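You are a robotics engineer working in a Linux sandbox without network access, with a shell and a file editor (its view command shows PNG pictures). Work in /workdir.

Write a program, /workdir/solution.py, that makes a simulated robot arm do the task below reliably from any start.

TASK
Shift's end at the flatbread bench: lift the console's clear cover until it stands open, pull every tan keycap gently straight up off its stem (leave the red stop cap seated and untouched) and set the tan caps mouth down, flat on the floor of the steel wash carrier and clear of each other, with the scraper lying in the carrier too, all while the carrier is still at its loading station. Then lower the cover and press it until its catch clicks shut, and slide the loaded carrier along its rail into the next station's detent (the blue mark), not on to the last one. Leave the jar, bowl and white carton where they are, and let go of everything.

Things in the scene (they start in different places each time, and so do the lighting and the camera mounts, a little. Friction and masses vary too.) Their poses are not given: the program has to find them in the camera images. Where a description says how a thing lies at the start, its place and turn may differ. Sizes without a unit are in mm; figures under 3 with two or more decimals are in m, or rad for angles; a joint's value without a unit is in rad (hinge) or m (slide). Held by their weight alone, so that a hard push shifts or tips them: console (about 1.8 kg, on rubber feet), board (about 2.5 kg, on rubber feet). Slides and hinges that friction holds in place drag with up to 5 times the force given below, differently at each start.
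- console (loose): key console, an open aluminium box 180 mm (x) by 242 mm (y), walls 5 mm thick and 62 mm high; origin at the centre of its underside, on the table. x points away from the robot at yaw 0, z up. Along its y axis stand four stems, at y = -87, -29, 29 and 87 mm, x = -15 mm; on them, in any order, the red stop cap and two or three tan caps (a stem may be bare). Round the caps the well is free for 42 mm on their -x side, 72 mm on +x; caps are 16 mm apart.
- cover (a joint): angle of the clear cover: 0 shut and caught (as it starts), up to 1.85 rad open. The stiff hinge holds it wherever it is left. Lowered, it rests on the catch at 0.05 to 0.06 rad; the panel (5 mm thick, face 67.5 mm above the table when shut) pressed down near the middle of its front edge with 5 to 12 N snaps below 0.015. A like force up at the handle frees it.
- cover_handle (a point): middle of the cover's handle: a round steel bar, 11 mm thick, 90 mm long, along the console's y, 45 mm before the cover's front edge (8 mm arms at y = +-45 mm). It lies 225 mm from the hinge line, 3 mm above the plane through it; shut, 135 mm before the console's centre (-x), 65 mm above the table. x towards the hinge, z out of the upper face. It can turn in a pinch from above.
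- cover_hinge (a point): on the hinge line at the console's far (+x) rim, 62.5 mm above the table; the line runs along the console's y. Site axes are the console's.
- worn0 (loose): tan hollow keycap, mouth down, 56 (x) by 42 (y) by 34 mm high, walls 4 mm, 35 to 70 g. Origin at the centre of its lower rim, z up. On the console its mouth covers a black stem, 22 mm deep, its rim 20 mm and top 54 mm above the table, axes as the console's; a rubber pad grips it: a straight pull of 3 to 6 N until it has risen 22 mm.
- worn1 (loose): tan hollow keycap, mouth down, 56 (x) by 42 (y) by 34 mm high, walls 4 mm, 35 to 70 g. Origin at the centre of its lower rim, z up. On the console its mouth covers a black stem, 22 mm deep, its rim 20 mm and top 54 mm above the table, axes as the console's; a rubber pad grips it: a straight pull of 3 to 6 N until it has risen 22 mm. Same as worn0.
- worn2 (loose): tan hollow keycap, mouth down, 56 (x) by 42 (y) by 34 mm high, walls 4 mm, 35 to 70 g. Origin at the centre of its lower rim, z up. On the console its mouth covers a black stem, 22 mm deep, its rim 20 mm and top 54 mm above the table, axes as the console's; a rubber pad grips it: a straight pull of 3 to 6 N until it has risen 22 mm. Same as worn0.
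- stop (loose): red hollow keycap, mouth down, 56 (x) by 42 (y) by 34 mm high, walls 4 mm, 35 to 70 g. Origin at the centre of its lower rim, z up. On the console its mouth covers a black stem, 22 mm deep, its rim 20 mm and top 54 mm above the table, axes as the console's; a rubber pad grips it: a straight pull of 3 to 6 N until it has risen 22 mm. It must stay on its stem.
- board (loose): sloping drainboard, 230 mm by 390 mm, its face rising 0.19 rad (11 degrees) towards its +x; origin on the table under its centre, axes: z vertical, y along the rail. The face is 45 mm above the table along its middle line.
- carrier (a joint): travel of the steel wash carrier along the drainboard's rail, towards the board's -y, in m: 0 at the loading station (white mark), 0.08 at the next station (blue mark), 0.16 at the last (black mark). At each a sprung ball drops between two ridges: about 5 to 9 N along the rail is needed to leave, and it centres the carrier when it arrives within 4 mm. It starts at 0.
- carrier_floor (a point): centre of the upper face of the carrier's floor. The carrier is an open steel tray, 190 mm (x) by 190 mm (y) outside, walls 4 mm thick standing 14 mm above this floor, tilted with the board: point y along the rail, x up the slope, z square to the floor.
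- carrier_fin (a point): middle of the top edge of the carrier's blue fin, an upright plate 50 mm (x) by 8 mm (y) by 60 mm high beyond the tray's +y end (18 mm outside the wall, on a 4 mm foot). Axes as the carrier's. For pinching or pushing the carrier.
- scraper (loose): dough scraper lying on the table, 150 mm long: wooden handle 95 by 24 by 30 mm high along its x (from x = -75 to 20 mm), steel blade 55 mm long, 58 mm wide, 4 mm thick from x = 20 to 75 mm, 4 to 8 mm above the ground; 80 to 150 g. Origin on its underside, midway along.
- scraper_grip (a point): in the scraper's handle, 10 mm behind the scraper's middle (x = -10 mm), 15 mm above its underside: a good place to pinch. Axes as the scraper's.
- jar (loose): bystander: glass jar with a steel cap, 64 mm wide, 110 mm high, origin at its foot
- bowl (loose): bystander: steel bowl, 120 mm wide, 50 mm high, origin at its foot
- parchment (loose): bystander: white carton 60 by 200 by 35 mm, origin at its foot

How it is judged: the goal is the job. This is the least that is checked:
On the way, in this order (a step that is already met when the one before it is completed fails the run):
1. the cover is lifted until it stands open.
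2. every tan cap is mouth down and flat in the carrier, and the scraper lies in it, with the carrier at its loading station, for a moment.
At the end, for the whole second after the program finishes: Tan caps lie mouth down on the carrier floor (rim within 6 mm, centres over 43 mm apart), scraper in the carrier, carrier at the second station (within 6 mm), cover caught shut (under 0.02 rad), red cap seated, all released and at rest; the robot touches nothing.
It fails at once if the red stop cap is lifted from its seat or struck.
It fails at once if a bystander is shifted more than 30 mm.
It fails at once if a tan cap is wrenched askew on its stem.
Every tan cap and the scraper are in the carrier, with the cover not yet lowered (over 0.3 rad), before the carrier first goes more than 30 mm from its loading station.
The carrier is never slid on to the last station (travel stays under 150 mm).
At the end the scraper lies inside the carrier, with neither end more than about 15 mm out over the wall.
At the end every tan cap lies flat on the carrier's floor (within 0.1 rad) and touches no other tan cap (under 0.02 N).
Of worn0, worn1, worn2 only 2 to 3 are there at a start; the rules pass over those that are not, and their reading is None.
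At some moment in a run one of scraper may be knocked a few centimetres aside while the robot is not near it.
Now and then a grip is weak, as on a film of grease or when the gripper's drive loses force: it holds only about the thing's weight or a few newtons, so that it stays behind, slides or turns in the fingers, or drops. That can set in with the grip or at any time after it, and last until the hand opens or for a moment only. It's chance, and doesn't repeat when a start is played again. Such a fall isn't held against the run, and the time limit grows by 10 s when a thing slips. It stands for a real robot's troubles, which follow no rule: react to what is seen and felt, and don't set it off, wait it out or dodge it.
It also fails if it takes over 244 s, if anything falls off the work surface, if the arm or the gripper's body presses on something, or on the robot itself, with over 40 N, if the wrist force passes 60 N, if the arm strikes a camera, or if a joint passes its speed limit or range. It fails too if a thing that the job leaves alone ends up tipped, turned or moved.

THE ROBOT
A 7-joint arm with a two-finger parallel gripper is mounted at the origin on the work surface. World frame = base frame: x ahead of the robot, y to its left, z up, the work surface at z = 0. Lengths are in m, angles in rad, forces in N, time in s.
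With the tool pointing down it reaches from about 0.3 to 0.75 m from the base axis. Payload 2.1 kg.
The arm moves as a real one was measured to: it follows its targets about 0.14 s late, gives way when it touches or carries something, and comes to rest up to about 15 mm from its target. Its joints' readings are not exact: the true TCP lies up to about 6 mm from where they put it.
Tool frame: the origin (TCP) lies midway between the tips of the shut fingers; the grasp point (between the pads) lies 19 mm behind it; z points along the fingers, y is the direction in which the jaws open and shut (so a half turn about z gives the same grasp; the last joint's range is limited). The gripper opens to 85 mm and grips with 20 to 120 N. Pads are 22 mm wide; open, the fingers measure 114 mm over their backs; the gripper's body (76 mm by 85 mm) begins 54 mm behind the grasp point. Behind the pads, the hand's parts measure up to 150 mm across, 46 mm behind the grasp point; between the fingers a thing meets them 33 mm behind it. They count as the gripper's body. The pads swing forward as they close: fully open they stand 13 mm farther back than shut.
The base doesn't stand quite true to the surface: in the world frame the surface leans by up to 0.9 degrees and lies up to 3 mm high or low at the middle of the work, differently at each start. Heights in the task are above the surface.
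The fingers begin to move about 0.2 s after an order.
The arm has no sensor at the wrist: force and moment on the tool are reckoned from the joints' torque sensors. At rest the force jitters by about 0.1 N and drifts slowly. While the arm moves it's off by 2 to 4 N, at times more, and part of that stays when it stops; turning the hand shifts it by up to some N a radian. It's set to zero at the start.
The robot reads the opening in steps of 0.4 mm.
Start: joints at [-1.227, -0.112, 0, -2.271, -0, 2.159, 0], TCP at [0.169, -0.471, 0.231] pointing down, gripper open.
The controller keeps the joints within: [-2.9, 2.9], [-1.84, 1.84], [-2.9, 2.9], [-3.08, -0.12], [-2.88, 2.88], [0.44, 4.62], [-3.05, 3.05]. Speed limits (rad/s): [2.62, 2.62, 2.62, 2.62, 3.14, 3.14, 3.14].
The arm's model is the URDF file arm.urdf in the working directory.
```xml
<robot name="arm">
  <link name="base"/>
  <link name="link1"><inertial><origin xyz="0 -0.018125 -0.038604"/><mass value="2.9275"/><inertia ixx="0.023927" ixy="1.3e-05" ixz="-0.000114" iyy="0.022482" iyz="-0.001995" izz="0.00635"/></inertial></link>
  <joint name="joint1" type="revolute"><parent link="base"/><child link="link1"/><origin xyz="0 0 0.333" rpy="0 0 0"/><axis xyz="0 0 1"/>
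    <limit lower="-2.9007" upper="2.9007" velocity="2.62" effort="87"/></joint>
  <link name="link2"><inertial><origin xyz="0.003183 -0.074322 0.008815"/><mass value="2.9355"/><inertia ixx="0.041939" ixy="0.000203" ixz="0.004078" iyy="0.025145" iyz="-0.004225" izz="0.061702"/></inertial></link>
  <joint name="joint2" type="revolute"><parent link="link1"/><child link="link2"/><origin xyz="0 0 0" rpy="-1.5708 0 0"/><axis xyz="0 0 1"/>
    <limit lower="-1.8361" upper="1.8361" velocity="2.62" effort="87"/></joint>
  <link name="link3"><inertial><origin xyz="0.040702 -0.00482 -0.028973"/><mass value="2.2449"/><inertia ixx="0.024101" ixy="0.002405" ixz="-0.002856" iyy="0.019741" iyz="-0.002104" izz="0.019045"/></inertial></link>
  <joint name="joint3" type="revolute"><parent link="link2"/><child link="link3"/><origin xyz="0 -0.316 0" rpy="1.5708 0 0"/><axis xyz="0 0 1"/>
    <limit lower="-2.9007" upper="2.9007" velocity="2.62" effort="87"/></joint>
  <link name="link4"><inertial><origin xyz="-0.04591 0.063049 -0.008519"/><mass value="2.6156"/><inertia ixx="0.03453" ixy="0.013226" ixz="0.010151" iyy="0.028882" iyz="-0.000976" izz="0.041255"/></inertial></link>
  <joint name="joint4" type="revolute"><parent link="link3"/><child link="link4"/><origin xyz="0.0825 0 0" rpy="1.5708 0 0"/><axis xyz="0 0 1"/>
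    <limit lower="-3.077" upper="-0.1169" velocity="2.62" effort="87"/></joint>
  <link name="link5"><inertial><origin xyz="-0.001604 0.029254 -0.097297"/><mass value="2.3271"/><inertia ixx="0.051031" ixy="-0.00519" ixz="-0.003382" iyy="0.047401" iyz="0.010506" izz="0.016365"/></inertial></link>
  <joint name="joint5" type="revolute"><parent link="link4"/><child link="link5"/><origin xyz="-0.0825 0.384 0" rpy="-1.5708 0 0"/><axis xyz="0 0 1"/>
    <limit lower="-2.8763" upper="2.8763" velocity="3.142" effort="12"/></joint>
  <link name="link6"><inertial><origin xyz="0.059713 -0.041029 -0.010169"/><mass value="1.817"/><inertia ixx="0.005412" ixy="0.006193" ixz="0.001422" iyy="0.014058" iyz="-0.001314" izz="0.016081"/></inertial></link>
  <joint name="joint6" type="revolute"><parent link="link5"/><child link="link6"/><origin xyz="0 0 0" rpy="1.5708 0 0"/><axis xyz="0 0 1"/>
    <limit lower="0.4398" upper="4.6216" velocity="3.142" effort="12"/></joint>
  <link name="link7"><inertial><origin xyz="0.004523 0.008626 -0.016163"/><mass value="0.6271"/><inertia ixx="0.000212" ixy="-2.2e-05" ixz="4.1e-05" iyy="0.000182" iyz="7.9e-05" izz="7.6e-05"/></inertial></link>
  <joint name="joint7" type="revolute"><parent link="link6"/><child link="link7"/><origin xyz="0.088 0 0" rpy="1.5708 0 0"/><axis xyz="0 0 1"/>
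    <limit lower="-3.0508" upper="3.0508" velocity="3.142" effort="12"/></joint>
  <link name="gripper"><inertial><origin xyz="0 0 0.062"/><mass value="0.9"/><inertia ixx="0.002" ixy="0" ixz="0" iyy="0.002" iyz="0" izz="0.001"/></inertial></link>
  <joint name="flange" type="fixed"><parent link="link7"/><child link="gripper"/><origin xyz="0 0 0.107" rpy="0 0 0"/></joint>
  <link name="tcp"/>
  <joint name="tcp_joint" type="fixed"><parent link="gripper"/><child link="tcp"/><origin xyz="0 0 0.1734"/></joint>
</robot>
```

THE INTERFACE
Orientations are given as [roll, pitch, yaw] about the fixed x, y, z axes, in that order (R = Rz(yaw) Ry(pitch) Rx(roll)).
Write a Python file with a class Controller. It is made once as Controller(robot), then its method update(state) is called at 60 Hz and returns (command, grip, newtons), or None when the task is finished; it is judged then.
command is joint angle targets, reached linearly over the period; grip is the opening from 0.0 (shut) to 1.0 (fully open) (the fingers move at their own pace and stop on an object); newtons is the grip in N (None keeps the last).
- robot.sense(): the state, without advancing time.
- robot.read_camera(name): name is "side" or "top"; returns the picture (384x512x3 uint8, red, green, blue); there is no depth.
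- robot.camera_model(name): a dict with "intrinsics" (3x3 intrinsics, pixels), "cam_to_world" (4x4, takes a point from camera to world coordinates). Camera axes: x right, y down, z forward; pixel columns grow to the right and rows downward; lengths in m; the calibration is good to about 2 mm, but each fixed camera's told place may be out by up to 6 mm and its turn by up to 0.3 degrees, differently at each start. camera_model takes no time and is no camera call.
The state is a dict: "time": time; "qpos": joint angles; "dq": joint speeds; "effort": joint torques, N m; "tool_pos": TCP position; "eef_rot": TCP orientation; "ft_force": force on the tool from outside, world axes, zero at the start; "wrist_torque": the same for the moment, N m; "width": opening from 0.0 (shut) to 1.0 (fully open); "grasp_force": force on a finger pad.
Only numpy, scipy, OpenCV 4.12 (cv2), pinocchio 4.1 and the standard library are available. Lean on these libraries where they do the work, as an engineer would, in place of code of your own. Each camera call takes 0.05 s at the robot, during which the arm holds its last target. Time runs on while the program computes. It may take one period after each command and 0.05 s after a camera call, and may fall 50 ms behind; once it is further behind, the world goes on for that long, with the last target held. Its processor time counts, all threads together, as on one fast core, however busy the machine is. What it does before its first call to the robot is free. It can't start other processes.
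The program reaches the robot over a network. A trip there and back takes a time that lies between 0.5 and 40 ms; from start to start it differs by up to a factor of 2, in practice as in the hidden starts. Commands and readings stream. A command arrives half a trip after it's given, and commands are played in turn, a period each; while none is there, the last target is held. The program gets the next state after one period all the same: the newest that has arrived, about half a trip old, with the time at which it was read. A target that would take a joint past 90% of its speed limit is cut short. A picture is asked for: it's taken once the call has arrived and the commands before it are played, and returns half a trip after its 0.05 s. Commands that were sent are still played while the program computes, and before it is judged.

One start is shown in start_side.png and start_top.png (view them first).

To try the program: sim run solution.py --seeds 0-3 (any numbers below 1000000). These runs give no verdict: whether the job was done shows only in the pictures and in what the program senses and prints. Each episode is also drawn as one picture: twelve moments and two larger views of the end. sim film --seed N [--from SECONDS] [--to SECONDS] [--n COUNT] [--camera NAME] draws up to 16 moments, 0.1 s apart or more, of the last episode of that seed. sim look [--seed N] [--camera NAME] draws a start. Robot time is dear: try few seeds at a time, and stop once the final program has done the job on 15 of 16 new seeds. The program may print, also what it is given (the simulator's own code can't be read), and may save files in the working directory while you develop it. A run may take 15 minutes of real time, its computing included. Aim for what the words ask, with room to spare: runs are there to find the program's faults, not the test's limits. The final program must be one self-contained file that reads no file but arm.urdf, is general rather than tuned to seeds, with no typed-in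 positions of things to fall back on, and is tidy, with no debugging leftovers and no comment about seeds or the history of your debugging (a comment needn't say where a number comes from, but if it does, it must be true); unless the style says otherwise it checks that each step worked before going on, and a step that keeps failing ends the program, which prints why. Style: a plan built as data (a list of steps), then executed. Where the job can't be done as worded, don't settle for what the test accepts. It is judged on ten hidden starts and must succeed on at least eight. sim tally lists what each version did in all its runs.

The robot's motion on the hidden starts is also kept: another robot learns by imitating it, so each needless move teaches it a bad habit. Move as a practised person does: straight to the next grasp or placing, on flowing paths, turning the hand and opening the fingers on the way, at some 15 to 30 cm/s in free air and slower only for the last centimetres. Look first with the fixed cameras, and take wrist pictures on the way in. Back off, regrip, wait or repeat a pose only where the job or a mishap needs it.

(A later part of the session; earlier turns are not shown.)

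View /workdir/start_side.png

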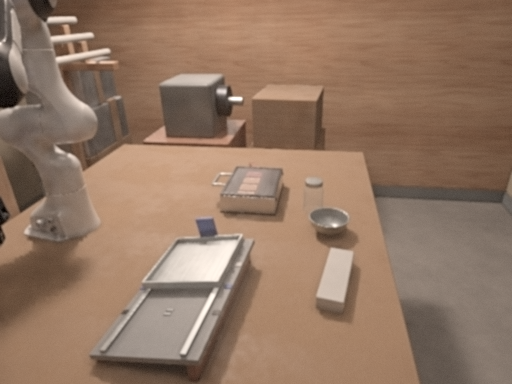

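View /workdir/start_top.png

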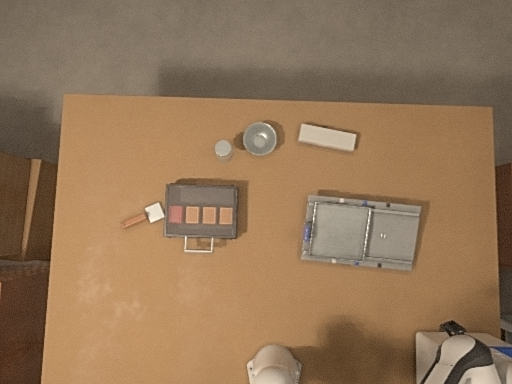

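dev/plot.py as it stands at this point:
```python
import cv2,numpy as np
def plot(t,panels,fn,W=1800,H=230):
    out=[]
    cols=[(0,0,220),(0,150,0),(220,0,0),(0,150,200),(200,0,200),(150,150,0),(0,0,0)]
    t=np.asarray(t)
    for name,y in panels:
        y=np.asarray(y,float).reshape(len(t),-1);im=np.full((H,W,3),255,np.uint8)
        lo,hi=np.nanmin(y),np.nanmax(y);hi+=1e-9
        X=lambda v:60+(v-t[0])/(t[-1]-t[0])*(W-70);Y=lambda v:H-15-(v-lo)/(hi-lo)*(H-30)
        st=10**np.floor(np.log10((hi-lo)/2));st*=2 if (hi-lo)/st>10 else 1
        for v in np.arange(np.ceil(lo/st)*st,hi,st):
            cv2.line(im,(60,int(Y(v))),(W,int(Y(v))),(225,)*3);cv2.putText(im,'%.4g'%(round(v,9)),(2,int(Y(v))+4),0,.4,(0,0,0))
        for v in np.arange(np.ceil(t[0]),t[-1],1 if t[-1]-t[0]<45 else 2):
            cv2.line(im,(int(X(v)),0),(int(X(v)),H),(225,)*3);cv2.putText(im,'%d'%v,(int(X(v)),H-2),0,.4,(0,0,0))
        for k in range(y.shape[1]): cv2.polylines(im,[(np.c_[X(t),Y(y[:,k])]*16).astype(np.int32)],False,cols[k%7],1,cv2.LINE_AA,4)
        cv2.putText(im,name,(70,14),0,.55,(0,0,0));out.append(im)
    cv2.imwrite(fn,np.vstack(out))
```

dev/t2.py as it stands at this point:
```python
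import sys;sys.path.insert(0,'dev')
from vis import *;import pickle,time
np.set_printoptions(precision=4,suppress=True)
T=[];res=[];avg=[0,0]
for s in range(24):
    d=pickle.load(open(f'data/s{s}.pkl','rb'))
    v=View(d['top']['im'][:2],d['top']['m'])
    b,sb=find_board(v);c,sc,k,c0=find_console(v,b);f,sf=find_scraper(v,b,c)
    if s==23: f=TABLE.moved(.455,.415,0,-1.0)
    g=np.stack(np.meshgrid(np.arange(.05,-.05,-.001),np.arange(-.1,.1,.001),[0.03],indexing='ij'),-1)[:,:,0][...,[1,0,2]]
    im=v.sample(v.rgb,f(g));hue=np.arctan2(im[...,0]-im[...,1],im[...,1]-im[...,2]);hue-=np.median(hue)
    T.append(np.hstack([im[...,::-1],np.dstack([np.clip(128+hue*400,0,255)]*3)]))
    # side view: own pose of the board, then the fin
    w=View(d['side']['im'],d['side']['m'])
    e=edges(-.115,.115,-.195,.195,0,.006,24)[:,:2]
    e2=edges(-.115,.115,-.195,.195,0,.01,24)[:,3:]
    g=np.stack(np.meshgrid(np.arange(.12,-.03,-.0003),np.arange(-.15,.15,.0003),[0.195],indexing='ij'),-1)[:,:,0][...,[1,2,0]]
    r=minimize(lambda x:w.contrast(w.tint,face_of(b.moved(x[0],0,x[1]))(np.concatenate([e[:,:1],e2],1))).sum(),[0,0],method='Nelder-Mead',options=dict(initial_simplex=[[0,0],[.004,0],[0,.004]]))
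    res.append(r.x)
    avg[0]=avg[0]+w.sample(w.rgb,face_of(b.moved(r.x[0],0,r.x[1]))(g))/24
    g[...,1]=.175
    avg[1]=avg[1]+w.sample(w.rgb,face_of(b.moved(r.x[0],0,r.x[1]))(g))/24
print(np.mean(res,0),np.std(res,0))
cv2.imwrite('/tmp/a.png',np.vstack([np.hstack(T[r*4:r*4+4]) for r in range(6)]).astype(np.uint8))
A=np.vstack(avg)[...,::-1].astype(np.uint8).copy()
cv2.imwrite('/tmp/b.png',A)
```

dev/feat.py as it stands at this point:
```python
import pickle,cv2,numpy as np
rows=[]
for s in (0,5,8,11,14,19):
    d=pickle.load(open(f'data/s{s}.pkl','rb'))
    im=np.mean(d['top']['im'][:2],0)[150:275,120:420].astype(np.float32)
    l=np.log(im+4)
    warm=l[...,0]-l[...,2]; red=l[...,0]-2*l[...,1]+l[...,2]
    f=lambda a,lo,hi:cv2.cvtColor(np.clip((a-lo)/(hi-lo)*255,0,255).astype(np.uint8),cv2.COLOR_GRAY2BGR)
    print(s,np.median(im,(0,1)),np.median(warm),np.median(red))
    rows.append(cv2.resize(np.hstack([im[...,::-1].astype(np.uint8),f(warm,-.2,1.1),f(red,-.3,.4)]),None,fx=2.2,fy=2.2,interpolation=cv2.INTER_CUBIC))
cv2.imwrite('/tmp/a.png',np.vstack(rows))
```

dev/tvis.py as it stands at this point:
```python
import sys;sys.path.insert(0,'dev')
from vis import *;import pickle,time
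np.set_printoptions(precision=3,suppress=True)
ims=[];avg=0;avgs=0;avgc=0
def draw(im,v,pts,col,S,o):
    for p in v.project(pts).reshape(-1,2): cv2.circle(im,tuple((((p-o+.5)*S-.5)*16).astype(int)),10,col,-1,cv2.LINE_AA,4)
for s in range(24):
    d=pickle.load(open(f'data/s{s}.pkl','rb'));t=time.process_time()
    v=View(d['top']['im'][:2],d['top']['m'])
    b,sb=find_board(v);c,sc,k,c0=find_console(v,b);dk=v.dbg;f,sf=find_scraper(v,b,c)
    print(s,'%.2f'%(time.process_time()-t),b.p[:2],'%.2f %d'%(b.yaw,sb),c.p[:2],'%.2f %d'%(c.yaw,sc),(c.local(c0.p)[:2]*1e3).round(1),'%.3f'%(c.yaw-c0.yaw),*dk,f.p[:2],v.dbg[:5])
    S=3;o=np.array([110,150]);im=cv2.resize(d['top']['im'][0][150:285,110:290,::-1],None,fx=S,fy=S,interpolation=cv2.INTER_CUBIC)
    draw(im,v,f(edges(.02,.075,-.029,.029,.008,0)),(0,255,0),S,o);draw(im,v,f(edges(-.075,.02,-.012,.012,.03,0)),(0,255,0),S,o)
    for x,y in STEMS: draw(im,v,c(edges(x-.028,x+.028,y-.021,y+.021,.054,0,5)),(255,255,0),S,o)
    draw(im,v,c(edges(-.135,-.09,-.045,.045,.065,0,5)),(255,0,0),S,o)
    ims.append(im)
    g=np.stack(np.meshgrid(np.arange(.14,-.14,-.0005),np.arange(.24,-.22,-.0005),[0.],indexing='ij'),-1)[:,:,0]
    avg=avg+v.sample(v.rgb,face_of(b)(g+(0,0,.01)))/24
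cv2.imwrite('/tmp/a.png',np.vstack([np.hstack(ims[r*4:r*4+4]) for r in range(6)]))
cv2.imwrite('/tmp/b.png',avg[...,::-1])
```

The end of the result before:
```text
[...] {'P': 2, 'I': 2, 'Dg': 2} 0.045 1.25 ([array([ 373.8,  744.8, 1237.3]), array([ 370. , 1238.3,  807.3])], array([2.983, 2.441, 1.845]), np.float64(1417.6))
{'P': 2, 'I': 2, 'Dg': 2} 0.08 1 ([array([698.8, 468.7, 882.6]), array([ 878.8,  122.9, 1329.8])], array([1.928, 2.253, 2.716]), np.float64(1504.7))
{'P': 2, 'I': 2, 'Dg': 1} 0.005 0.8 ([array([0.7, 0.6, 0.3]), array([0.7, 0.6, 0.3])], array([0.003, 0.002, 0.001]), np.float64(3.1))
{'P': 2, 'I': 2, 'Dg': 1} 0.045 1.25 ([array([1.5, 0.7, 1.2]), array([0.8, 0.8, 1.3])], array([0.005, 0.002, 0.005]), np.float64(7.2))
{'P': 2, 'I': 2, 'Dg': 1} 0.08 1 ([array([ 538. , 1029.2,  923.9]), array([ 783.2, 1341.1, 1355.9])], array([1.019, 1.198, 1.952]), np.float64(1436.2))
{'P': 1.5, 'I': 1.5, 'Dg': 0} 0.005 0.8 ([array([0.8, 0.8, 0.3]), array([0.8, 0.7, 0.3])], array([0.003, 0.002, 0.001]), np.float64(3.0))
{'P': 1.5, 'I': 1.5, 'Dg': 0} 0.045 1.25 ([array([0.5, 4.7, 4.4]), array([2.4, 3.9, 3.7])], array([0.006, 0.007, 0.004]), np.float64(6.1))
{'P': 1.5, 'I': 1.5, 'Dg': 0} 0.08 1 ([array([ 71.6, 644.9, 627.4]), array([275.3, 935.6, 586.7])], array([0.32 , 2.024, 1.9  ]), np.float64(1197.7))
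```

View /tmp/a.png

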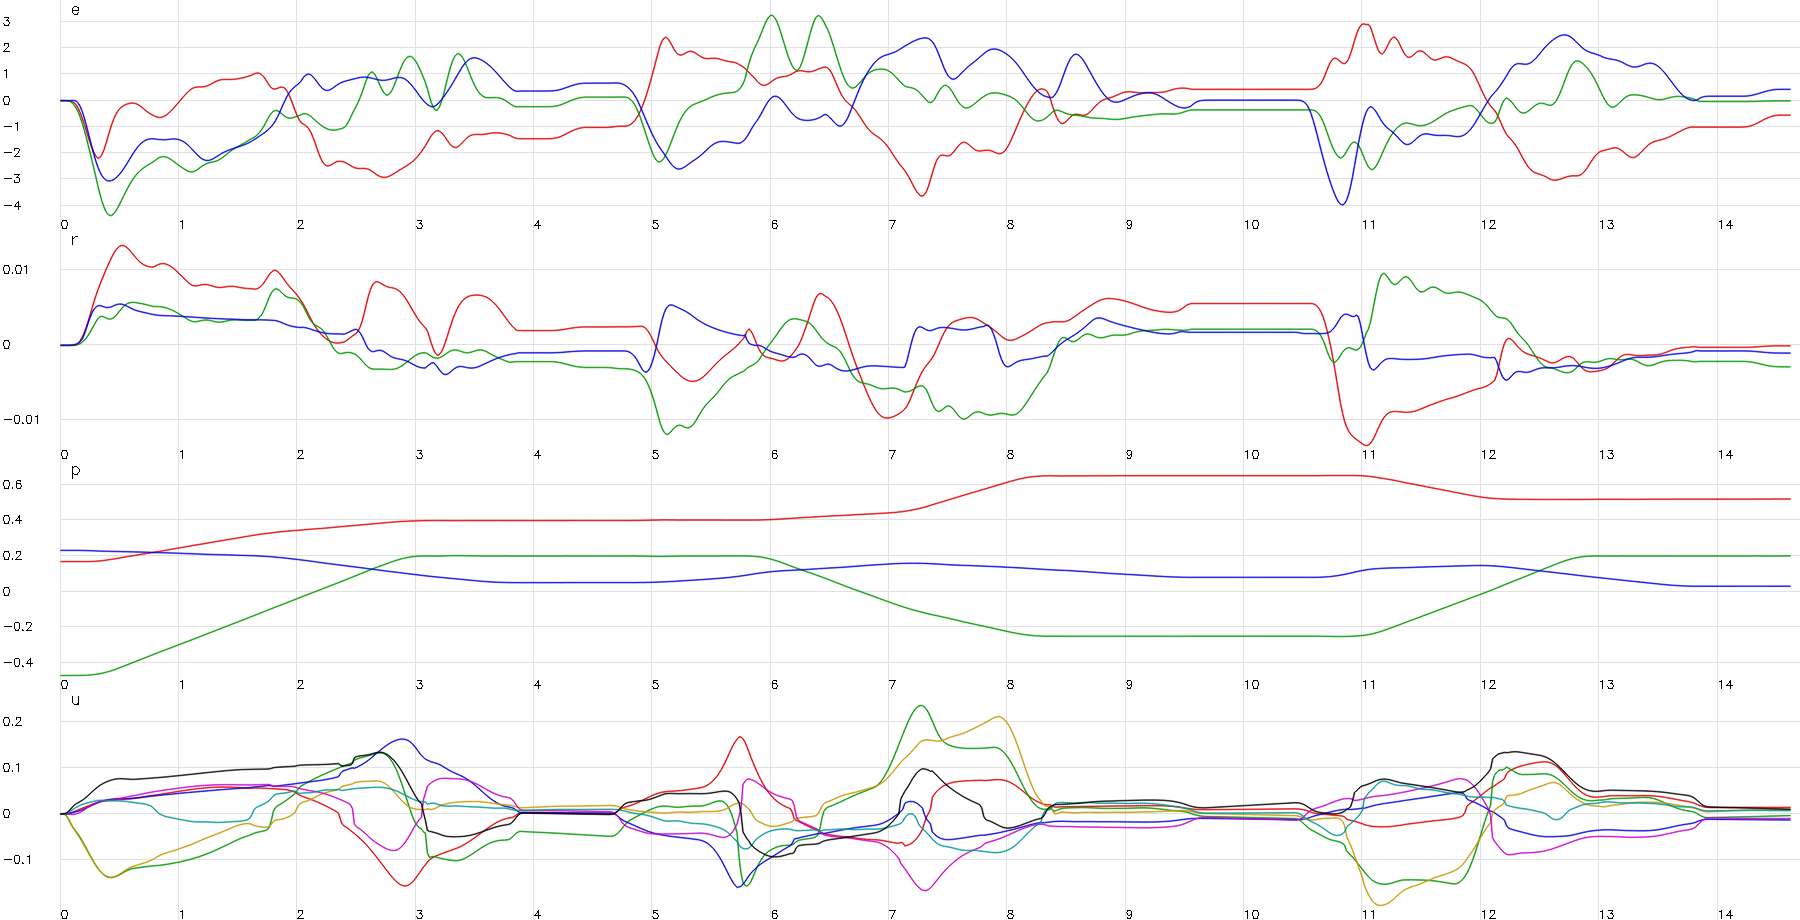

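```bash
cd /workdir; cat > solution.py <<'E'
"""Shift's end at the flatbread bench: empty the key console into the wash carrier."""
from collections import deque, namedtuple

import cv2
import numpy as np
import pinocchio as pin
from scipy.ndimage import convolve1d
from scipy.optimize import minimize

cv2.setNumThreads(1)
DT = 1 / 60

# ---------------------------------------------------------------- the things (m, rad)

STEMS = [(-0.015, y) for y in (-0.087, -0.029, 0.029, 0.087)]
CAP = np.array([0.056, 0.042, 0.034])
CAP_TOP = 0.054
PANEL_TOP = 0.0675
SLOPE = 0.19
FLOOR = (0, 0.08, 0.011)
FIN_TOP = (-0.006, 0.113, 0.06)
STATION = 0.08
OPEN, AJAR = 1.65, 0.10

JAW = 0.085
FAST, NEAR, SLOW = 0.27, 0.09, 0.035


class Mishap(Exception):
    """A step did not work out."""


# ---------------------------------------------------------------- geometry

def rot(axis, angle):
    return pin.exp3(np.eye(3)["xyz".index(axis)] * angle)


def turn(a, b):
    """Rotation vector, in world axes, that takes orientation a to b."""
    return pin.log3(b @ a.T)


class Frame:
    """A pose. Calling it takes local points to the world."""

    def __init__(self, p, R=np.eye(3)):
        self.p, self.R = np.array(p, float), R

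    def __call__(self, points):
        return np.asarray(points, float) @ self.R.T + self.p

    def __mul__(self, other):
        return Frame(self(other.p), self.R @ other.R)

    def inverse(self):
        return Frame(-self.p @ self.R, self.R.T)

    def local(self, points):
        return (points - self.p) @ self.R

    def moved(self, x=0.0, y=0.0, z=0.0):
        return Frame(self((x, y, z)), self.R)

    def turned(self, axis, angle):
        return Frame(self.p, self.R @ rot(axis, angle))

    def shifted(self, world):
        return Frame(self.p + world, self.R)

    def at_height(self, z):
        return Frame((*self.p[:2], z), self.R)


TABLE = Frame((0, 0, 0))


def face_of(board):
    return board.moved(z=0.045).turned("y", -SLOPE)


def cover_of(console, angle):
    """The cover's frame, with its origin on the hinge line."""
    return console.moved(0.09, 0, 0.0625).turned("y", angle)


def within(frame, points, half_x, half_y):
    local = np.abs(frame.local(points))
    return (local[..., 0] < half_x) & (local[..., 1] < half_y)


# ---------------------------------------------------------------- vision

CELL = 0.005
GRID = np.stack(np.meshgrid(np.arange(0.1, 0.95, CELL), np.arange(-0.7, 0.8, CELL), [0.0],
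                            indexing="ij"), -1)[:, :, 0]


class View:
    """A picture, its colour features and its camera."""

    def __init__(self, pictures, camera):
        pose = np.array(camera["cam_to_world"])
        self.K, self.camera = np.array(camera["intrinsics"]), Frame(pose[:3, 3], pose[:3, :3])
        self.rgb = cv2.GaussianBlur(np.mean(pictures, 0, dtype=np.float32), (0, 0), 0.6)
        r, g, b = cv2.split(self.rgb + 4)
        self.light = r
        self.tint = r - b
        self.warm = np.log(r / b)
        self.red = np.log(r * b / g ** 2)
        self.grey = np.clip((0.5 - self.warm) / 0.25, 0, 1)
        self.hue = np.arctan2(r - g, g - b)

    def project(self, points):
        rays = self.camera.local(points) @ self.K.T
        return rays[..., :2] / rays[..., 2:]

    def sample(self, image, points):
        uv = self.project(points).astype(np.float32)
        values = cv2.remap(image, uv.reshape(-1, uv.shape[-2], 2), None, cv2.INTER_LINEAR,
                           borderMode=cv2.BORDER_REPLICATE)
        return values.reshape(uv.shape[:-1] + image.shape[2:])

    def contrast(self, image, probes):
        """Inside minus outside, for each edge of an outline."""
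        inner, outer = self.sample(image, probes).mean(2)
        return inner - outer


def outline(x0, x1, y0, y1, z, gap, count=10):
    """Probe points `gap` inside and outside a rectangle, indexed [side, edge, point]."""
    u = np.linspace(0.12, 0.88, count)
    xs, ys = x0 + u * (x1 - x0), y0 + u * (y1 - y0)
    return np.array([[np.stack(np.broadcast_arrays(x, y, z), -1)
                      for x, y in ((x0 - g, ys), (x1 + g, ys), (xs, y0 - g), (xs, y1 + g))]
                     for g in (-gap, gap)])


def templates(patches, yaws):
    """Zero-mean plan-view kernels, one per yaw, painted from (x0, x1, y0, y1, weight)."""
    half = int(np.hypot(*np.abs(patches)[:, :4].reshape(-1, 2, 2).max((0, 2))) / CELL) + 1
    gx, gy = np.mgrid[-half:half + 1, -half:half + 1] * CELL
    kernels = []
    for yaw in yaws:
        x, y = gx * np.cos(yaw) + gy * np.sin(yaw), gy * np.cos(yaw) - gx * np.sin(yaw)
        kernel = np.zeros(x.shape, np.float32)
        for x0, x1, y0, y1, weight in patches:
            kernel[(x > x0) & (x < x1) & (y > y0) & (y < y1)] = weight
        for part in (kernel > 0, kernel < 0):
            kernel[part] /= abs(kernel[part].sum())
        kernels.append(kernel)
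    return kernels


def match(plan, kernels):
    return np.array([cv2.filter2D(plan, -1, k, borderType=cv2.BORDER_REPLICATE) for k in kernels])


def peak(scores, yaws):
    k, i, j = np.unravel_index(scores.argmax(), scores.shape)
    return Frame(GRID[i, j], rot("z", yaws[k])), scores[k, i, j]


def refine(score, frame, radius):
    """Slide and turn a frame in its own plane to the nearest maximum of score(frame)."""
    def nudged(v):
        return frame.moved(v[0], v[1]).turned("z", v[2] / radius)
    best = minimize(lambda v: -score(nudged(v)), np.zeros(3), method="Nelder-Mead", options=dict(
        initial_simplex=np.vstack([np.zeros(3), 0.003 * np.eye(3)]), xatol=3e-4, fatol=np.inf))
    return nudged(best.x), -best.fun


FACING = np.arange(-0.48, 0.49, 0.08)
ALL_ROUND = np.arange(32) * np.pi / 16
BOARD_KERNELS = templates([(-0.135, 0.135, -0.215, 0.215, -1), (-0.113, 0.113, -0.195, 0.195, 1)], FACING)
CONSOLE_KERNELS = templates([(-0.11, 0.11, -0.14, 0.14, -1), (-0.09, 0.09, -0.121, 0.121, 1),
                             (-0.045, 0.015, -0.11, 0.11, 0)], FACING)
BLADE_KERNELS = templates([(-0.045, 0.045, -0.045, 0.045, -1), (-0.028, 0.028, -0.028, 0.028, 1)], ALL_ROUND[:8])
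BLADE = outline(0.02, 0.075, -0.029, 0.029, 0.008, 0.005)
WOOD = outline(-0.075, 0.012, -0.012, 0.012, 0.022, 0.009)


def find_board(view):
    board, fit = peak(match(view.sample(view.grey, GRID + (0, 0, 0.045)), BOARD_KERNELS), FACING)
    if fit < 0.5:
        raise Mishap("the drainboard is not to be seen")
    for gap in (0.008, 0.004):
        edge = outline(-0.115, 0.115, -0.195, 0.195, 0, gap, 24)
        board, _ = refine(lambda f: -view.contrast(view.tint, face_of(f)(edge)).mean(), board, 0.2)
    return board


def find_console(view, board):
    plan = view.sample(view.grey, GRID + (0, 0, 0.06))
    plan[within(board, GRID, 0.125, 0.205)] = 0
    console, fit = peak(match(plan, CONSOLE_KERNELS), FACING)
    if fit < 0.5:
        raise Mishap("the console is not to be seen")
    rim = outline(-0.09, 0.09, -0.121, 0.121, 0.065, 0.006, 16)
    console, _ = refine(lambda f: -view.contrast(view.tint, f(rim)).mean(), console, 0.12)
    tops = np.concatenate([outline(x - 0.028, x + 0.028, y - 0.021, y + 0.021, CAP_TOP, 0.003)
                           for (x, y), kind in zip(STEMS, read_stems(view, console)) if kind != "bare"], 1)
    return refine(lambda f: view.contrast(view.light, f(tops)).mean(), console, 0.1)[0]


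def read_stems(view, console):
    """'red', 'tan' or 'bare' for each stem."""
    spots = console([outline(x - 0.02, x + 0.02, y - 0.015, y + 0.015, CAP_TOP, 0.008)[0].reshape(-1, 3)
                     for x, y in STEMS])
    warm, red = view.sample(view.warm, spots).mean(1), view.sample(view.red, spots).mean(1)
    return ["red" if i == red.argmax() else "tan" if w > 0.33 else "bare" for i, w in enumerate(warm)]


def find_scraper(view, board, console):
    """A grey square on the table with a bar redder than the table joined to it."""
    def marks(frame):
        wood = view.contrast(view.hue, frame(WOOD))
        return -view.contrast(view.tint, frame(BLADE)).mean() / 30, wood[[0, 2, 3]] / 0.12

    def score(frame):
        blade, wood = marks(frame)
        return blade + wood @ (0.1, 0.45, 0.45)

    squares = match(view.sample(view.grey, GRID + (0, 0, 0.008)), BLADE_KERNELS)
    reach = np.hypot(GRID[..., 0], GRID[..., 1])
    squares[:, within(board, GRID, 0.125, 0.205) | within(console, GRID, 0.1, 0.13)
            | (reach > 0.85) | (reach < 0.25)] = 0
    guesses = []
    for _ in range(3):
        blade, fit = peak(squares, ALL_ROUND)
        squares[:, within(blade, GRID, 0.05, 0.05)] = 0
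        for yaw in ALL_ROUND:
            guess = blade.turned("z", yaw).moved(x=-0.0475)
            wood = guess(WOOD[0])
            if view.sample(view.grey, wood).mean() < 0.2:
                guesses.append((fit * np.tanh(marks(guess)[1][1:].min()), guess))
    fit, guess = max(guesses, key=lambda g: g[0], default=(0, None))
    view.dbg = sorted([round(float(g[0]), 2) for g in guesses])[::-1][:5]
    return refine(score, guess, 0.06)[0] if fit > 0.25 else None


# ---------------------------------------------------------------- the arm

Leg = namedtuple("Leg", "goal speed give feel grip", defaults=(None, False, None))
Leg.__doc__ = """A straight piece of a path.
give: world directions (rows) along which the hand yields; feel: stop on touch;
grip: the opening to order when the leg begins."""


def timed_path(start, legs, blend):
    """(pose, leg) for each period: the legs at their speeds, corners and ends smoothed."""
    knots = np.array([np.r_[k.p, turn(start.R, k.R)] for k in [start] + [leg.goal for leg in legs]])
    steps = np.diff(knots, axis=0)
    spans = np.maximum(np.linalg.norm(steps[:, :3], axis=1) / [leg.speed for leg in legs],
                       np.linalg.norm(steps[:, 3:], axis=1) / 1.3)
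    times = np.r_[0, np.cumsum(spans + 1e-6)]
    t = np.arange(-blend / 2, times[-1] + blend / 2 + DT, DT)
    window = np.hanning(2 * int(blend / 2 / DT) + 1)
    smooth = convolve1d(np.array([np.interp(t, times, c) for c in knots.T]), window / window.sum(), mode="nearest")
    for x, k in zip(smooth.T, np.searchsorted(times[1:-1], t)):
        yield Frame(x[:3], pin.exp3(x[3:]) @ start.R), legs[k]


class Arm:
    """Turns tool poses into joint targets.

    The arm acts as a spring and damper about its target, with dry friction in the joints.
    The target is set ahead of the wanted pose by the stretch that supplies the damping, inertia
    and friction torques, plus feedback on the tool's error.
    """
    JOINT_SPRING = np.diag([40.0, 30, 50, 25, 35, 25, 10])
    JOINT_DAMPER = np.diag([5.1, 6.2, 5.5, 5.7, 3.3, 2.4, 1.05])
    FLANGE_SPRING = np.diag([400.0] * 3 + [15.0] * 3)
    FLANGE_DAMPER = np.diag([39.0] * 3 + [2.1] * 3)
    ROTORS = np.diag([0.07, 0.45, 0.3, 0.23, 0.07, 0.07, 0.05])
    FRICTION = np.array([0.72, 1.2, 0.5, 0.72, 0.9, 0.4, 0.3])
    P, I, D = np.repeat([[450.0, 22], [2700, 130], [25, 0.8]], 3, axis=1)
    LOW = np.array([-2.9, -1.84, -2.9, -3.08, -2.88, 0.44, -3.05]) + 0.03
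    HIGH = np.array([2.9, 1.84, 2.9, -0.12, 2.88, 4.62, 3.05]) - 0.03
    LAG = 3

    def __init__(self):
        self.model = pin.buildModelFromUrdf("arm.urdf")
        self.data = self.model.createData()
        self.tcp, self.flange = self.model.getFrameId("tcp"), self.model.getFrameId("gripper")
        self.bias = np.zeros(7)

    def pose(self, q):
        pin.framesForwardKinematics(self.model, self.data, q)
        return Frame(self.data.oMf[self.tcp].translation, self.data.oMf[self.tcp].rotation.copy())

    def jacobian(self, q, frame):
        return pin.computeFrameJacobian(self.model, self.data, q, frame, pin.LOCAL_WORLD_ALIGNED)

    def solve(self, q, goal):
        """Joints near q for a nearby pose; while it travels the elbow drifts back upright."""
        for _ in range(2):
            now, J = self.pose(q), self.jacobian(q, self.tcp)
            error = np.r_[goal.p - now.p, turn(now.R, goal.R)]
            upright = -5 * np.linalg.norm(error[:3]) * q * (0, 0, 1, 0, 0.3, 0, 0)
            q = q + upright + J.T @ np.linalg.solve(J @ J.T + 1e-4 * np.eye(6), error - J @ upright)
        return q

    def rest_at(self, q):
        """Make the pose of the joints q the reference, at rest."""
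        self.q, self.dq, self.goal = q.copy(), np.zeros(7), self.pose(q)
        self.past = deque([(self.goal, self.dq)] * (self.LAG + 1), self.LAG + 1)
        self.yielded = np.zeros(3)

    def target(self, goal, state, now, give=None):
        q = self.solve(self.q, goal)
        dq = (q - self.q) / DT
        ddq = np.clip((dq - self.dq) / DT, -6, 6)
        self.q, self.dq, self.goal = q, dq, goal
        self.past.append((goal, dq))
        due, due_dq = self.past[0]
        J, Jf = self.jacobian(q, self.tcp), self.jacobian(q, self.flange)
        self.error = np.r_[due.p + self.yielded - now.p, turn(now.R, due.R)]
        error = self.error.copy()
        if give is None:
            self.yielded *= 1 - 3 * DT
        else:
            slack = give.T @ give @ error[:3]
            self.yielded -= 5 * DT * slack
            error[:3] -= slack
        self.bias += DT * J.T @ (self.I * error) / (1 + np.linalg.norm(J[:3] @ dq) / 0.05)
        torque = ((self.JOINT_DAMPER + Jf.T @ self.FLANGE_DAMPER @ Jf) @ dq
                  + (pin.crba(self.model, self.data, q) + self.ROTORS) @ ddq
                  + self.FRICTION * np.tanh(dq / 0.01) + self.bias
                  + J.T @ (self.P * error + self.D * (J @ (due_dq - state["dq"]))))
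        stretch = np.linalg.solve(self.JOINT_SPRING + Jf.T @ self.FLANGE_SPRING @ Jf, torque)
        return np.clip(q + stretch + np.linalg.pinv(J)[:, :3] @ self.yielded, self.LOW, self.HIGH)


def setback(opening):
    """How far the fingertips stand behind the TCP at an opening."""
    return 0.013 * (max(opening - 0.012, 0) / (JAW - 0.012)) ** 2.2


def hand_on(frame):
    """Tool pose that points down a frame's z with the jaws along its x."""
    return frame.turned("z", -np.pi / 2).turned("x", np.pi)


# ---------------------------------------------------------------- the job

Step = namedtuple("Step", "name action args", defaults=((),))
TRIES = 4


class Controller:
    def __init__(self, robot):
        self.arm = Arm()
        self.robot = robot
        self.state = robot.sense()
        self.arm.rest_at(self.state["qpos"])
        self.command = self.state["qpos"].copy()
        self.opening, self.newtons = JAW, 40.0
        self.forces = deque([self.state["ft_force"]] * 30, 30)
        self.offset = np.zeros(3)
        self.exit = []
        self.cover = 0.0
        self.carrying = None
        self.job = self.run()

    def update(self, state):
        self.state = state
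        self.now = self.arm.pose(state["qpos"])
        self.width = state["width"] * JAW
        self.forces.append(state["ft_force"])
        if next(self.job, "done") == "done":
            return None
        return self.command, self.opening / JAW, self.newtons

    def make_plan(self):
        stems = sorted((i for i, kind in enumerate(self.stems) if kind == "tan"), reverse=True)
        slots = np.linspace(-1, 1, len(stems)) * (0.056 if len(stems) == 3 else 0.04)
        return [Step("open the cover", self.open_cover),
                *[Step(f"move the cap of stem {i}", self.move_cap, (i, y)) for i, y in zip(stems, slots)],
                Step("move the scraper", self.move_scraper),
                Step("lower the cover", self.lower_cover),
                Step("press the cover shut", self.press_cover),
                Step("slide the carrier", self.slide_carrier),
                Step("withdraw", self.withdraw)]

    def run(self):
        self.survey()
        for step in self.make_plan():
            self.say(step.name)
            try:
                yield from step.action(*step.args)
            except Mishap as mishap:
                self.say(f"failed: {mishap}")
                return

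    def say(self, text):
        print(f"{self.state['time']:6.1f} s  {text}")

    # ---- looking

    def look(self, camera="top", count=1):
        return View([self.robot.read_camera(camera) for _ in range(count)], self.robot.camera_model(camera))

    def survey(self):
        view = self.look(count=2)
        self.board = find_board(view)
        self.console = find_console(view, self.board)
        self.stems = read_stems(view, self.console)
        self.tray = face_of(self.board).moved(*FLOOR)
        self.cruise = self.tray(FIN_TOP)[2] + 0.035

    # ---- moving

    def force(self, first=-3, last=None):
        return np.mean(list(self.forces)[first:last], 0)

    def hold(self, seconds, give=None):
        for _ in range(round(seconds / DT)):
            self.command = self.arm.target(self.arm.goal, self.state, self.now, give)
            yield

    def relax(self, bias=None):
        """Stay where the hand is, and stop pushing."""
        q = self.arm.q
        for _ in range(2):
            q = self.arm.solve(q, self.now)
        self.arm.rest_at(q)
        if bias is not None:
            self.arm.bias = bias.copy()

    def follow(self, legs, blend=0.7, limit=22.0):
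        """Run a path, beginning with the pending way out of the last place. True if it ended on a touch."""
        legs, self.exit = self.exit + legs, []
        for goal, leg in timed_path(self.arm.goal, legs, blend):
            if leg.grip is not None:
                self.opening = leg.grip
            self.command = self.arm.target(goal, self.state, self.now, leg.give)
            yield
            if self.carrying and self.width < self.carrying - 0.006:
                raise Mishap("it slipped from the fingers")
            if np.linalg.norm(self.force()) > limit:
                raise Mishap("the hand met something hard")
            if leg.feel and (self.force(-24, -10) - self.force()) @ goal.R[:, 2] > 3.5:
                self.relax()
                return True
        return False

    def nearest_turn(self, goal):
        """The goal or its half turn: whichever the wrist reaches with less turning."""
        def wrist(pose):
            yaw = np.arctan2(pose.R[1, 0], pose.R[0, 0])
            return (np.arctan2(pose.p[1], pose.p[0]) - yaw + np.pi) % (2 * np.pi) - np.pi
        return min((goal, goal.turned("z", np.pi)),
                   key=lambda g: abs(wrist(g) - wrist(self.arm.goal)) + 10 * (abs(wrist(g)) > 2.6))

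    def route(self, goal, front=-0.005, side=0.175, grip=None):
        """Legs from the end of the way out to the goal, passing before the open cover."""
        start = self.exit[-1].goal if self.exit else self.arm.goal
        a, b = self.console.local(np.array([start.p, goal.p]) - self.offset)
        vias = []
        for y in (-side, side) if self.cover > 0.3 else ():
            u = (y - a[1]) / (b[1] - a[1] + 1e-9)
            x, _, z = a + u * (b - a)
            if 0 < u < 1 and x > front:
                vias.append((u, Frame(self.console((front, y, z)) + self.offset,
                                      pin.exp3(u * turn(start.R, goal.R)) @ start.R)))
        return [Leg(pose, FAST, grip=grip) for _, pose in sorted(vias, key=lambda v: v[0]) + [(1, goal)]]

    def aim(self, pose):
        """Tool goal for a pose that was worked out from the pictures."""
        return self.nearest_turn(pose.shifted(self.offset))

    def pinch(self, size, newtons, fixed):
        """Shut the fingers on a thing; if it is fixed the hand centres itself on it."""
        self.newtons, self.opening = newtons, 0.0
        give = self.now.R[:, 1:2].T if fixed else None
        widths = deque(maxlen=6)
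        for tick in range(90):
            yield from self.hold(DT, give)
            widths.append(self.width)
            if tick > 22 and np.ptp(widths) < 0.0005:
                break
        self.relax()
        if abs(self.width - size) > 0.005:
            raise Mishap(f"the fingers shut to {self.width * 1000:.0f} mm, not {size * 1000:.0f}")
        self.carrying = self.width

    def release(self, opening):
        self.carrying, self.opening = None, opening
        for _ in range(60):
            yield from self.hold(DT)
            if self.width > opening - 0.004:
                break

    # ---- the cover

    def handle_pose(self, angle):
        """Tool pose on the handle; the hand leans outward as the cover rises, to spare reach."""
        bar = Frame(cover_of(self.console, angle)((-0.225, 0, 0.003)), self.console.R)
        return hand_on(bar.turned("y", -0.2 * angle)).moved(z=0.018)

    def swing_cover(self, angle):
        grasp = self.aim(self.handle_pose(self.cover))
        over = grasp.moved(z=-0.05)
        ahead = over.shifted(self.console.R @ (-0.09 * np.sin(self.cover), 0, 0.0))
        yield from self.follow(self.route(ahead, grip=0.045) + [Leg(over, FAST), Leg(grasp, NEAR)])
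        bias, before = self.arm.bias.copy(), self.now
        yield from self.pinch(0.011, 50, True)
        self.say(f"handle: moved {(self.now.p - before.p) * 1000}, vs goal {(self.now.p - grasp.p) * 1000}")
        self.note("handle")
        if self.cover == 0:
            x = self.console.R[:, 0]
            self.offset += x * (x @ (self.now.p - grasp.p))
        first = self.handle_pose(self.cover)
        flip, shift = Frame((0, 0, 0), first.R.T @ grasp.R), self.now.p - first.p
        legs = []
        for a in np.linspace(self.cover, angle, 30)[1:]:
            speed = 0.04 if a < 0.1 and angle > self.cover else 0.17
            legs.append(Leg((self.handle_pose(a) * flip).shifted(shift), speed, cover_of(self.console, a).R[:, :2].T))
        yield from self.follow(legs, blend=0.5, limit=30)
        yield from self.hold(0.1, legs[-1].give)
        self.cover = angle
        self.relax(bias)
        yield from self.release(0.036)
        self.note("swung")
        over = self.now.moved(z=-0.045)
        self.exit = [Leg(over, 0.15)]
        if angle > 1:
            self.exit.append(Leg(over.shifted(self.console.R @ (-0.085, 0, 0)), FAST))

    def open_cover(self):
        yield from self.swing_cover(OPEN)

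    def lower_cover(self):
        yield from self.swing_cover(AJAR)

    def press_cover(self):
        spot = self.aim(hand_on(self.console.moved(-0.073, 0, PANEL_TOP)))
        height = self.exit[-1].goal.p[2]
        touched = yield from self.follow([Leg(spot.at_height(height), 0.15, grip=0.0), Leg(spot.moved(z=-0.03), NEAR),
                                          Leg(spot.moved(z=0.015), SLOW, feel=True)], blend=0.5)
        self.say(f"touched {touched} at {(self.now.p - spot.p)[2] * 1000:.1f}")
        bias, start = self.arm.bias.copy(), self.now
        for tick in range(150):
            self.command = self.arm.target(start.moved(z=0.025 * tick * DT), self.state, self.now)
            yield
            if self.force()[2] > 19:
                break
        self.say(f"pressed to {(self.now.p - spot.p)[2] * 1000:.1f}")
        self.relax(bias)
        self.cover = 0.0
        self.exit = [Leg(self.now.at_height(self.cruise), 0.2)]

    # ---- loading the carrier

    def set_down(self, place, opening, **route):
        """Carry the held thing to the tool pose `place`, lower it until it touches, and let go."""
        over = place.moved(z=-(self.cruise - place.p[2]))
        touched = yield from self.follow(self.route(over, **route) + [
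            Leg(place.moved(z=-0.016), 0.15), Leg(place.moved(z=0.02), SLOW, feel=True)])
        self.say(f"touched {touched} at {place.local(self.now.p) * 1000} w {self.width * 1000:.1f}")
        yield from self.release(opening)
        self.note("released")
        self.exit = [Leg(self.now.moved(z=-0.03), 0.12), Leg(self.now.moved(z=self.now.p[2] - self.cruise + 0.01), FAST)]

    def move_cap(self, stem, slot):
        tool = hand_on(TABLE.moved(z=CAP[2] - 0.023 - setback(CAP[0])))
        grasp = self.aim(self.console.moved(*STEMS[stem], CAP_TOP - CAP[2]) * tool)
        touched = yield from self.follow(self.route(grasp.at_height(self.cruise - 0.01), grip=0.078) + [
            Leg(grasp.moved(z=-0.035), 0.2), Leg(grasp, NEAR, feel=True)])
        if touched:
            raise Mishap("the fingers met something on the way down")
        self.note("over cap")
        yield from self.pinch(CAP[0], 35, True)
        self.say(f"cap: vs goal {(self.now.p - grasp.p) * 1000} w {self.width * 1000:.1f}")
        self.exit = [Leg(self.now.shifted((0, 0, 0.026)), 0.045, np.eye(3)[:2]),
                     Leg(self.now.at_height(self.cruise), 0.2)]
        yield from self.set_down(self.aim(self.tray.moved(0.04, slot) * tool), 0.072)

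    def move_scraper(self):
        scraper = find_scraper(self.look(count=2), self.board, self.console)
        if scraper is None:
            raise Mishap("the scraper is not to be seen")
        tool = hand_on(TABLE.moved(-0.01, 0, 0.01).turned("z", np.pi / 2))
        grasp = self.aim(scraper * tool)
        touched = yield from self.follow(self.route(grasp.at_height(self.cruise - 0.02), grip=0.05) + [
            Leg(grasp.moved(z=-0.04), 0.2), Leg(grasp, NEAR, feel=True)])
        if touched:
            raise Mishap("the fingers met something on the way down")
        held = scraper.shifted(self.offset).inverse() * grasp
        self.note("over scraper")
        yield from self.pinch(0.024, 50, False)
        self.exit = [Leg(self.now.moved(z=-0.02), NEAR), Leg(self.now.at_height(self.cruise - 0.02), FAST)]
        places = [self.tray.moved(-0.047).turned("z", a).shifted(self.offset) * held for a in (np.pi / 2, -np.pi / 2)]
        place = next(p for p in places if self.nearest_turn(p) is p)
        yield from self.set_down(place, 0.044, front=-0.13, side=0.13)

    # ---- the carrier

    def slide_carrier(self):
        grasp = self.aim(hand_on(self.tray.moved(*FIN_TOP).turned("z", np.pi / 2)).moved(z=0.022))
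        touched = yield from self.follow(self.route(grasp.moved(z=-0.05), grip=0.04) + [Leg(grasp, NEAR, feel=True)])
        if touched:
            raise Mishap("the fingers met something on the way down")
        bias = self.arm.bias.copy()
        yield from self.pinch(0.008, 50, True)
        self.say(f"fin: vs goal {(self.now.p - grasp.p) * 1000} w {self.width * 1000:.1f}")
        self.note("fin")
        start, rail, give = self.now, -self.tray.R[:, 1], self.tray.R[:, ::2].T
        yield from self.follow([Leg(start.shifted(rail * 0.012), SLOW, give), Leg(start.shifted(rail * 0.066), NEAR, give),
                                Leg(start.shifted(rail * STATION), SLOW, give)], blend=0.4, limit=35)
        for _ in range(90):
            yield from self.hold(DT, give)
            if abs((self.now.p - start.p) @ rail - STATION) < 0.001:
                break
        self.say(f"slid {(self.now.p - start.p) @ rail * 1000:.1f}")
        self.relax(bias)
        yield from self.release(0.03)
        self.exit = [Leg(self.now.moved(z=-0.03), 0.12)]

    def withdraw(self):
        yield from self.follow([Leg(self.exit[-1].goal.moved(z=-0.04), 0.2)])
        self.note("end")

    def note(self, tag):
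        pass
E
cat > dev/hook.py <<'E'

import pickle as _pk, time as _tm
np.set_printoptions(precision=1, suppress=True)
_Base = Controller
class _Robot:
    def __init__(s, r, c): s.r, s.c = r, c
    def sense(s): return s.r.sense()
    def camera_model(s, n): return s.r.camera_model(n)
    def read_camera(s, n):
        im = s.r.read_camera(n); s.c.pics.append(dict(tag=s.c.tag, cam=n, im=im, st=s.r.sense())); return im
class Controller(_Base):
    def __init__(s, robot):
        s.log, s.pics, s.tag, s.said = [], [], 'look', []
        super().__init__(_Robot(robot, s))
    def note(s, tag):
        s.tag = tag; s.robot.read_camera('top'); s.robot.read_camera('side'); s.tag = 'look'
    def say(s, t): s.said.append((s.state['time'], t)); super().say(t)
    def dump(s):
        n = 'data/run_%d.pkl' % _tm.time_ns()
        fr = {k: (getattr(s, k).p, getattr(s, k).R) for k in ('board', 'console', 'tray') if hasattr(s, k)}
        _pk.dump(dict(log=s.log, pics=s.pics, said=s.said, frames=fr, offset=s.offset, cams={c: s.robot.camera_model(c) for c in ('top', 'side')}), open(n, 'wb')); print(n)
    def update(s, st):
        try: r = super().update(st)
        except Exception:
            s.dump(); raise
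        a = s.arm
        s.log.append(dict(st, goal=a.goal.p, err=getattr(a, 'error', np.zeros(6)), y=a.yielded.copy(), bias=a.bias.copy(), cmd=s.command, op=s.opening))
        if r is None: s.dump()
        return r
E
cat > dev/go.sh <<'E'
#!/bin/bash
cd /workdir; cat solution.py dev/hook.py $2 > dev/try.py; sim run dev/try.py --seeds $1 > /tmp/o.txt 2>&1
python3 - <<'P'
import re,os
t=open('/tmp/o.txt').read()
for blk in re.split(r'(?m)^(?=seed \d+:)',t):
    m=re.match(r'seed (\d+):.*?(data/run_\d+.pkl)',blk,re.S)
    if m: os.rename(m[2],f'data/r{m[1]}.pkl')
print(re.sub(r' *data/run_\d+.pkl\n','',t))
P
E
chmod +x dev/go.sh
cat > dev/pl.py <<'E'
import sys;sys.path.insert(0,'dev')
from plot import *;import pickle
d=pickle.load(open(f'data/r{sys.argv[1]}.pkl','rb'));L=d['log']
if len(sys.argv)>2: L=[l for l in L if float(sys.argv[2])<=l['time']<=float(sys.argv[3])]
g=lambda k:np.array([l[k] for l in L]);t=g('time');p=g('tool_pos')
plot(t,[('pos',p),('speed',np.linalg.norm(np.gradient(p,t,axis=0),axis=1)),('err mm',g('err')[:,:3]*1e3),('yield',g('y')*1e3),('rot err',g('err')[:,3:]),('F',g('ft_force')),('w mm, grasp N',np.c_[g('width')*85,g('op')*1e3,g('grasp_force')])],'/tmp/a.png',H=190)
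E
cat > dev/tv2.py <<'E'
import sys;sys.path.insert(0,'.')
from solution import *;import pickle,time
np.set_printoptions(precision=3,suppress=True);T=[]
for s in range(24):
    d=pickle.load(open(f'data/s{s}.pkl','rb'));t=time.process_time()
    v=View(d['top']['im'][:2],d['top']['m']);b=find_board(v);c=find_console(v,b);t1=time.process_time();f=find_scraper(v,b,c)
    print(s,'%.2f %.2f'%(t1-t,time.process_time()-t1),b.p[:2],c.p[:2],''.join(k[0] for k in read_stems(v,c)),f.p[:2],v.dbg)
    g=np.stack(np.meshgrid(np.arange(.05,-.05,-.001),np.arange(-.1,.1,.001),[0.03],indexing='ij'),-1)[:,:,0][...,[1,0,2]]
    im=v.sample(v.rgb,f(g))[...,::-1].astype(np.uint8).copy();cv2.rectangle(im,(25,38),(120,62),(0,255,0));T.append(im)
cv2.imwrite('/tmp/b.png',np.vstack([np.hstack(T[r*6:r*6+6]) for r in range(4)]))
E
python3 dev/tv2.py
```

View /tmp/b.png

```text
0 0.77 0.22 [ 0.554 -0.15 ] [0.491 0.268] btrt [0.431 0.497] [0.46, 0.03, 0.03, 0.02, 0.02]
1 0.53 0.21 [ 0.453 -0.129] [0.504 0.295] ttbr [0.511 0.49 ] [0.6, 0.05, 0.03, 0.02, 0.01]
2 0.55 0.21 [ 0.464 -0.355] [0.61  0.189] rbtt [0.492 0.447] [0.69, 0.03, 0.03, 0.02, 0.01]
3 0.52 0.21 [ 0.54  -0.304] [0.474 0.264] rttt [0.455 0.535] [0.56, 0.02, 0.02, 0.01, 0.01]
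4 0.49 0.22 [ 0.663 -0.253] [0.562 0.159] brtt [0.468 0.444] [0.5, 0.03, 0.02, 0.02, 0.02]
5 0.53 0.21 [ 0.485 -0.175] [0.592 0.208] ttrt [0.565 0.407] [0.76, 0.05, 0.03, 0.02, 0.02]
6 0.51 0.22 [ 0.662 -0.169] [0.561 0.197] rttt [0.437 0.421] [0.68, 0.03, 0.02, 0.02, 0.01]
7 0.51 0.21 [ 0.669 -0.235] [0.5   0.284] tttr [0.437 0.52 ] [0.7, 0.03, 0.02, 0.02, 0.01]
8 0.51 0.22 [ 0.574 -0.314] [0.555 0.209] rtbt [0.484 0.448] [0.58, 0.02, 0.01, 0.01, 0.01]
9 0.51 0.21 [ 0.588 -0.278] [0.557 0.115] ttrt [0.47  0.514] [0.56, 0.08, 0.04, 0.03, 0.02]
Traceback (most recent call last):
  File "/workdir/dev/tv2.py", line 7, in <module>
    print(s,'%.2f %.2f'%(t1-t,time.process_time()-t1),b.p[:2],c.p[:2],''.join(k[0] for k in read_stems(v,c)),f.p[:2],v.dbg)
                                                                                                             ^^^
AttributeError: 'NoneType' object has no attribute 'p'
```

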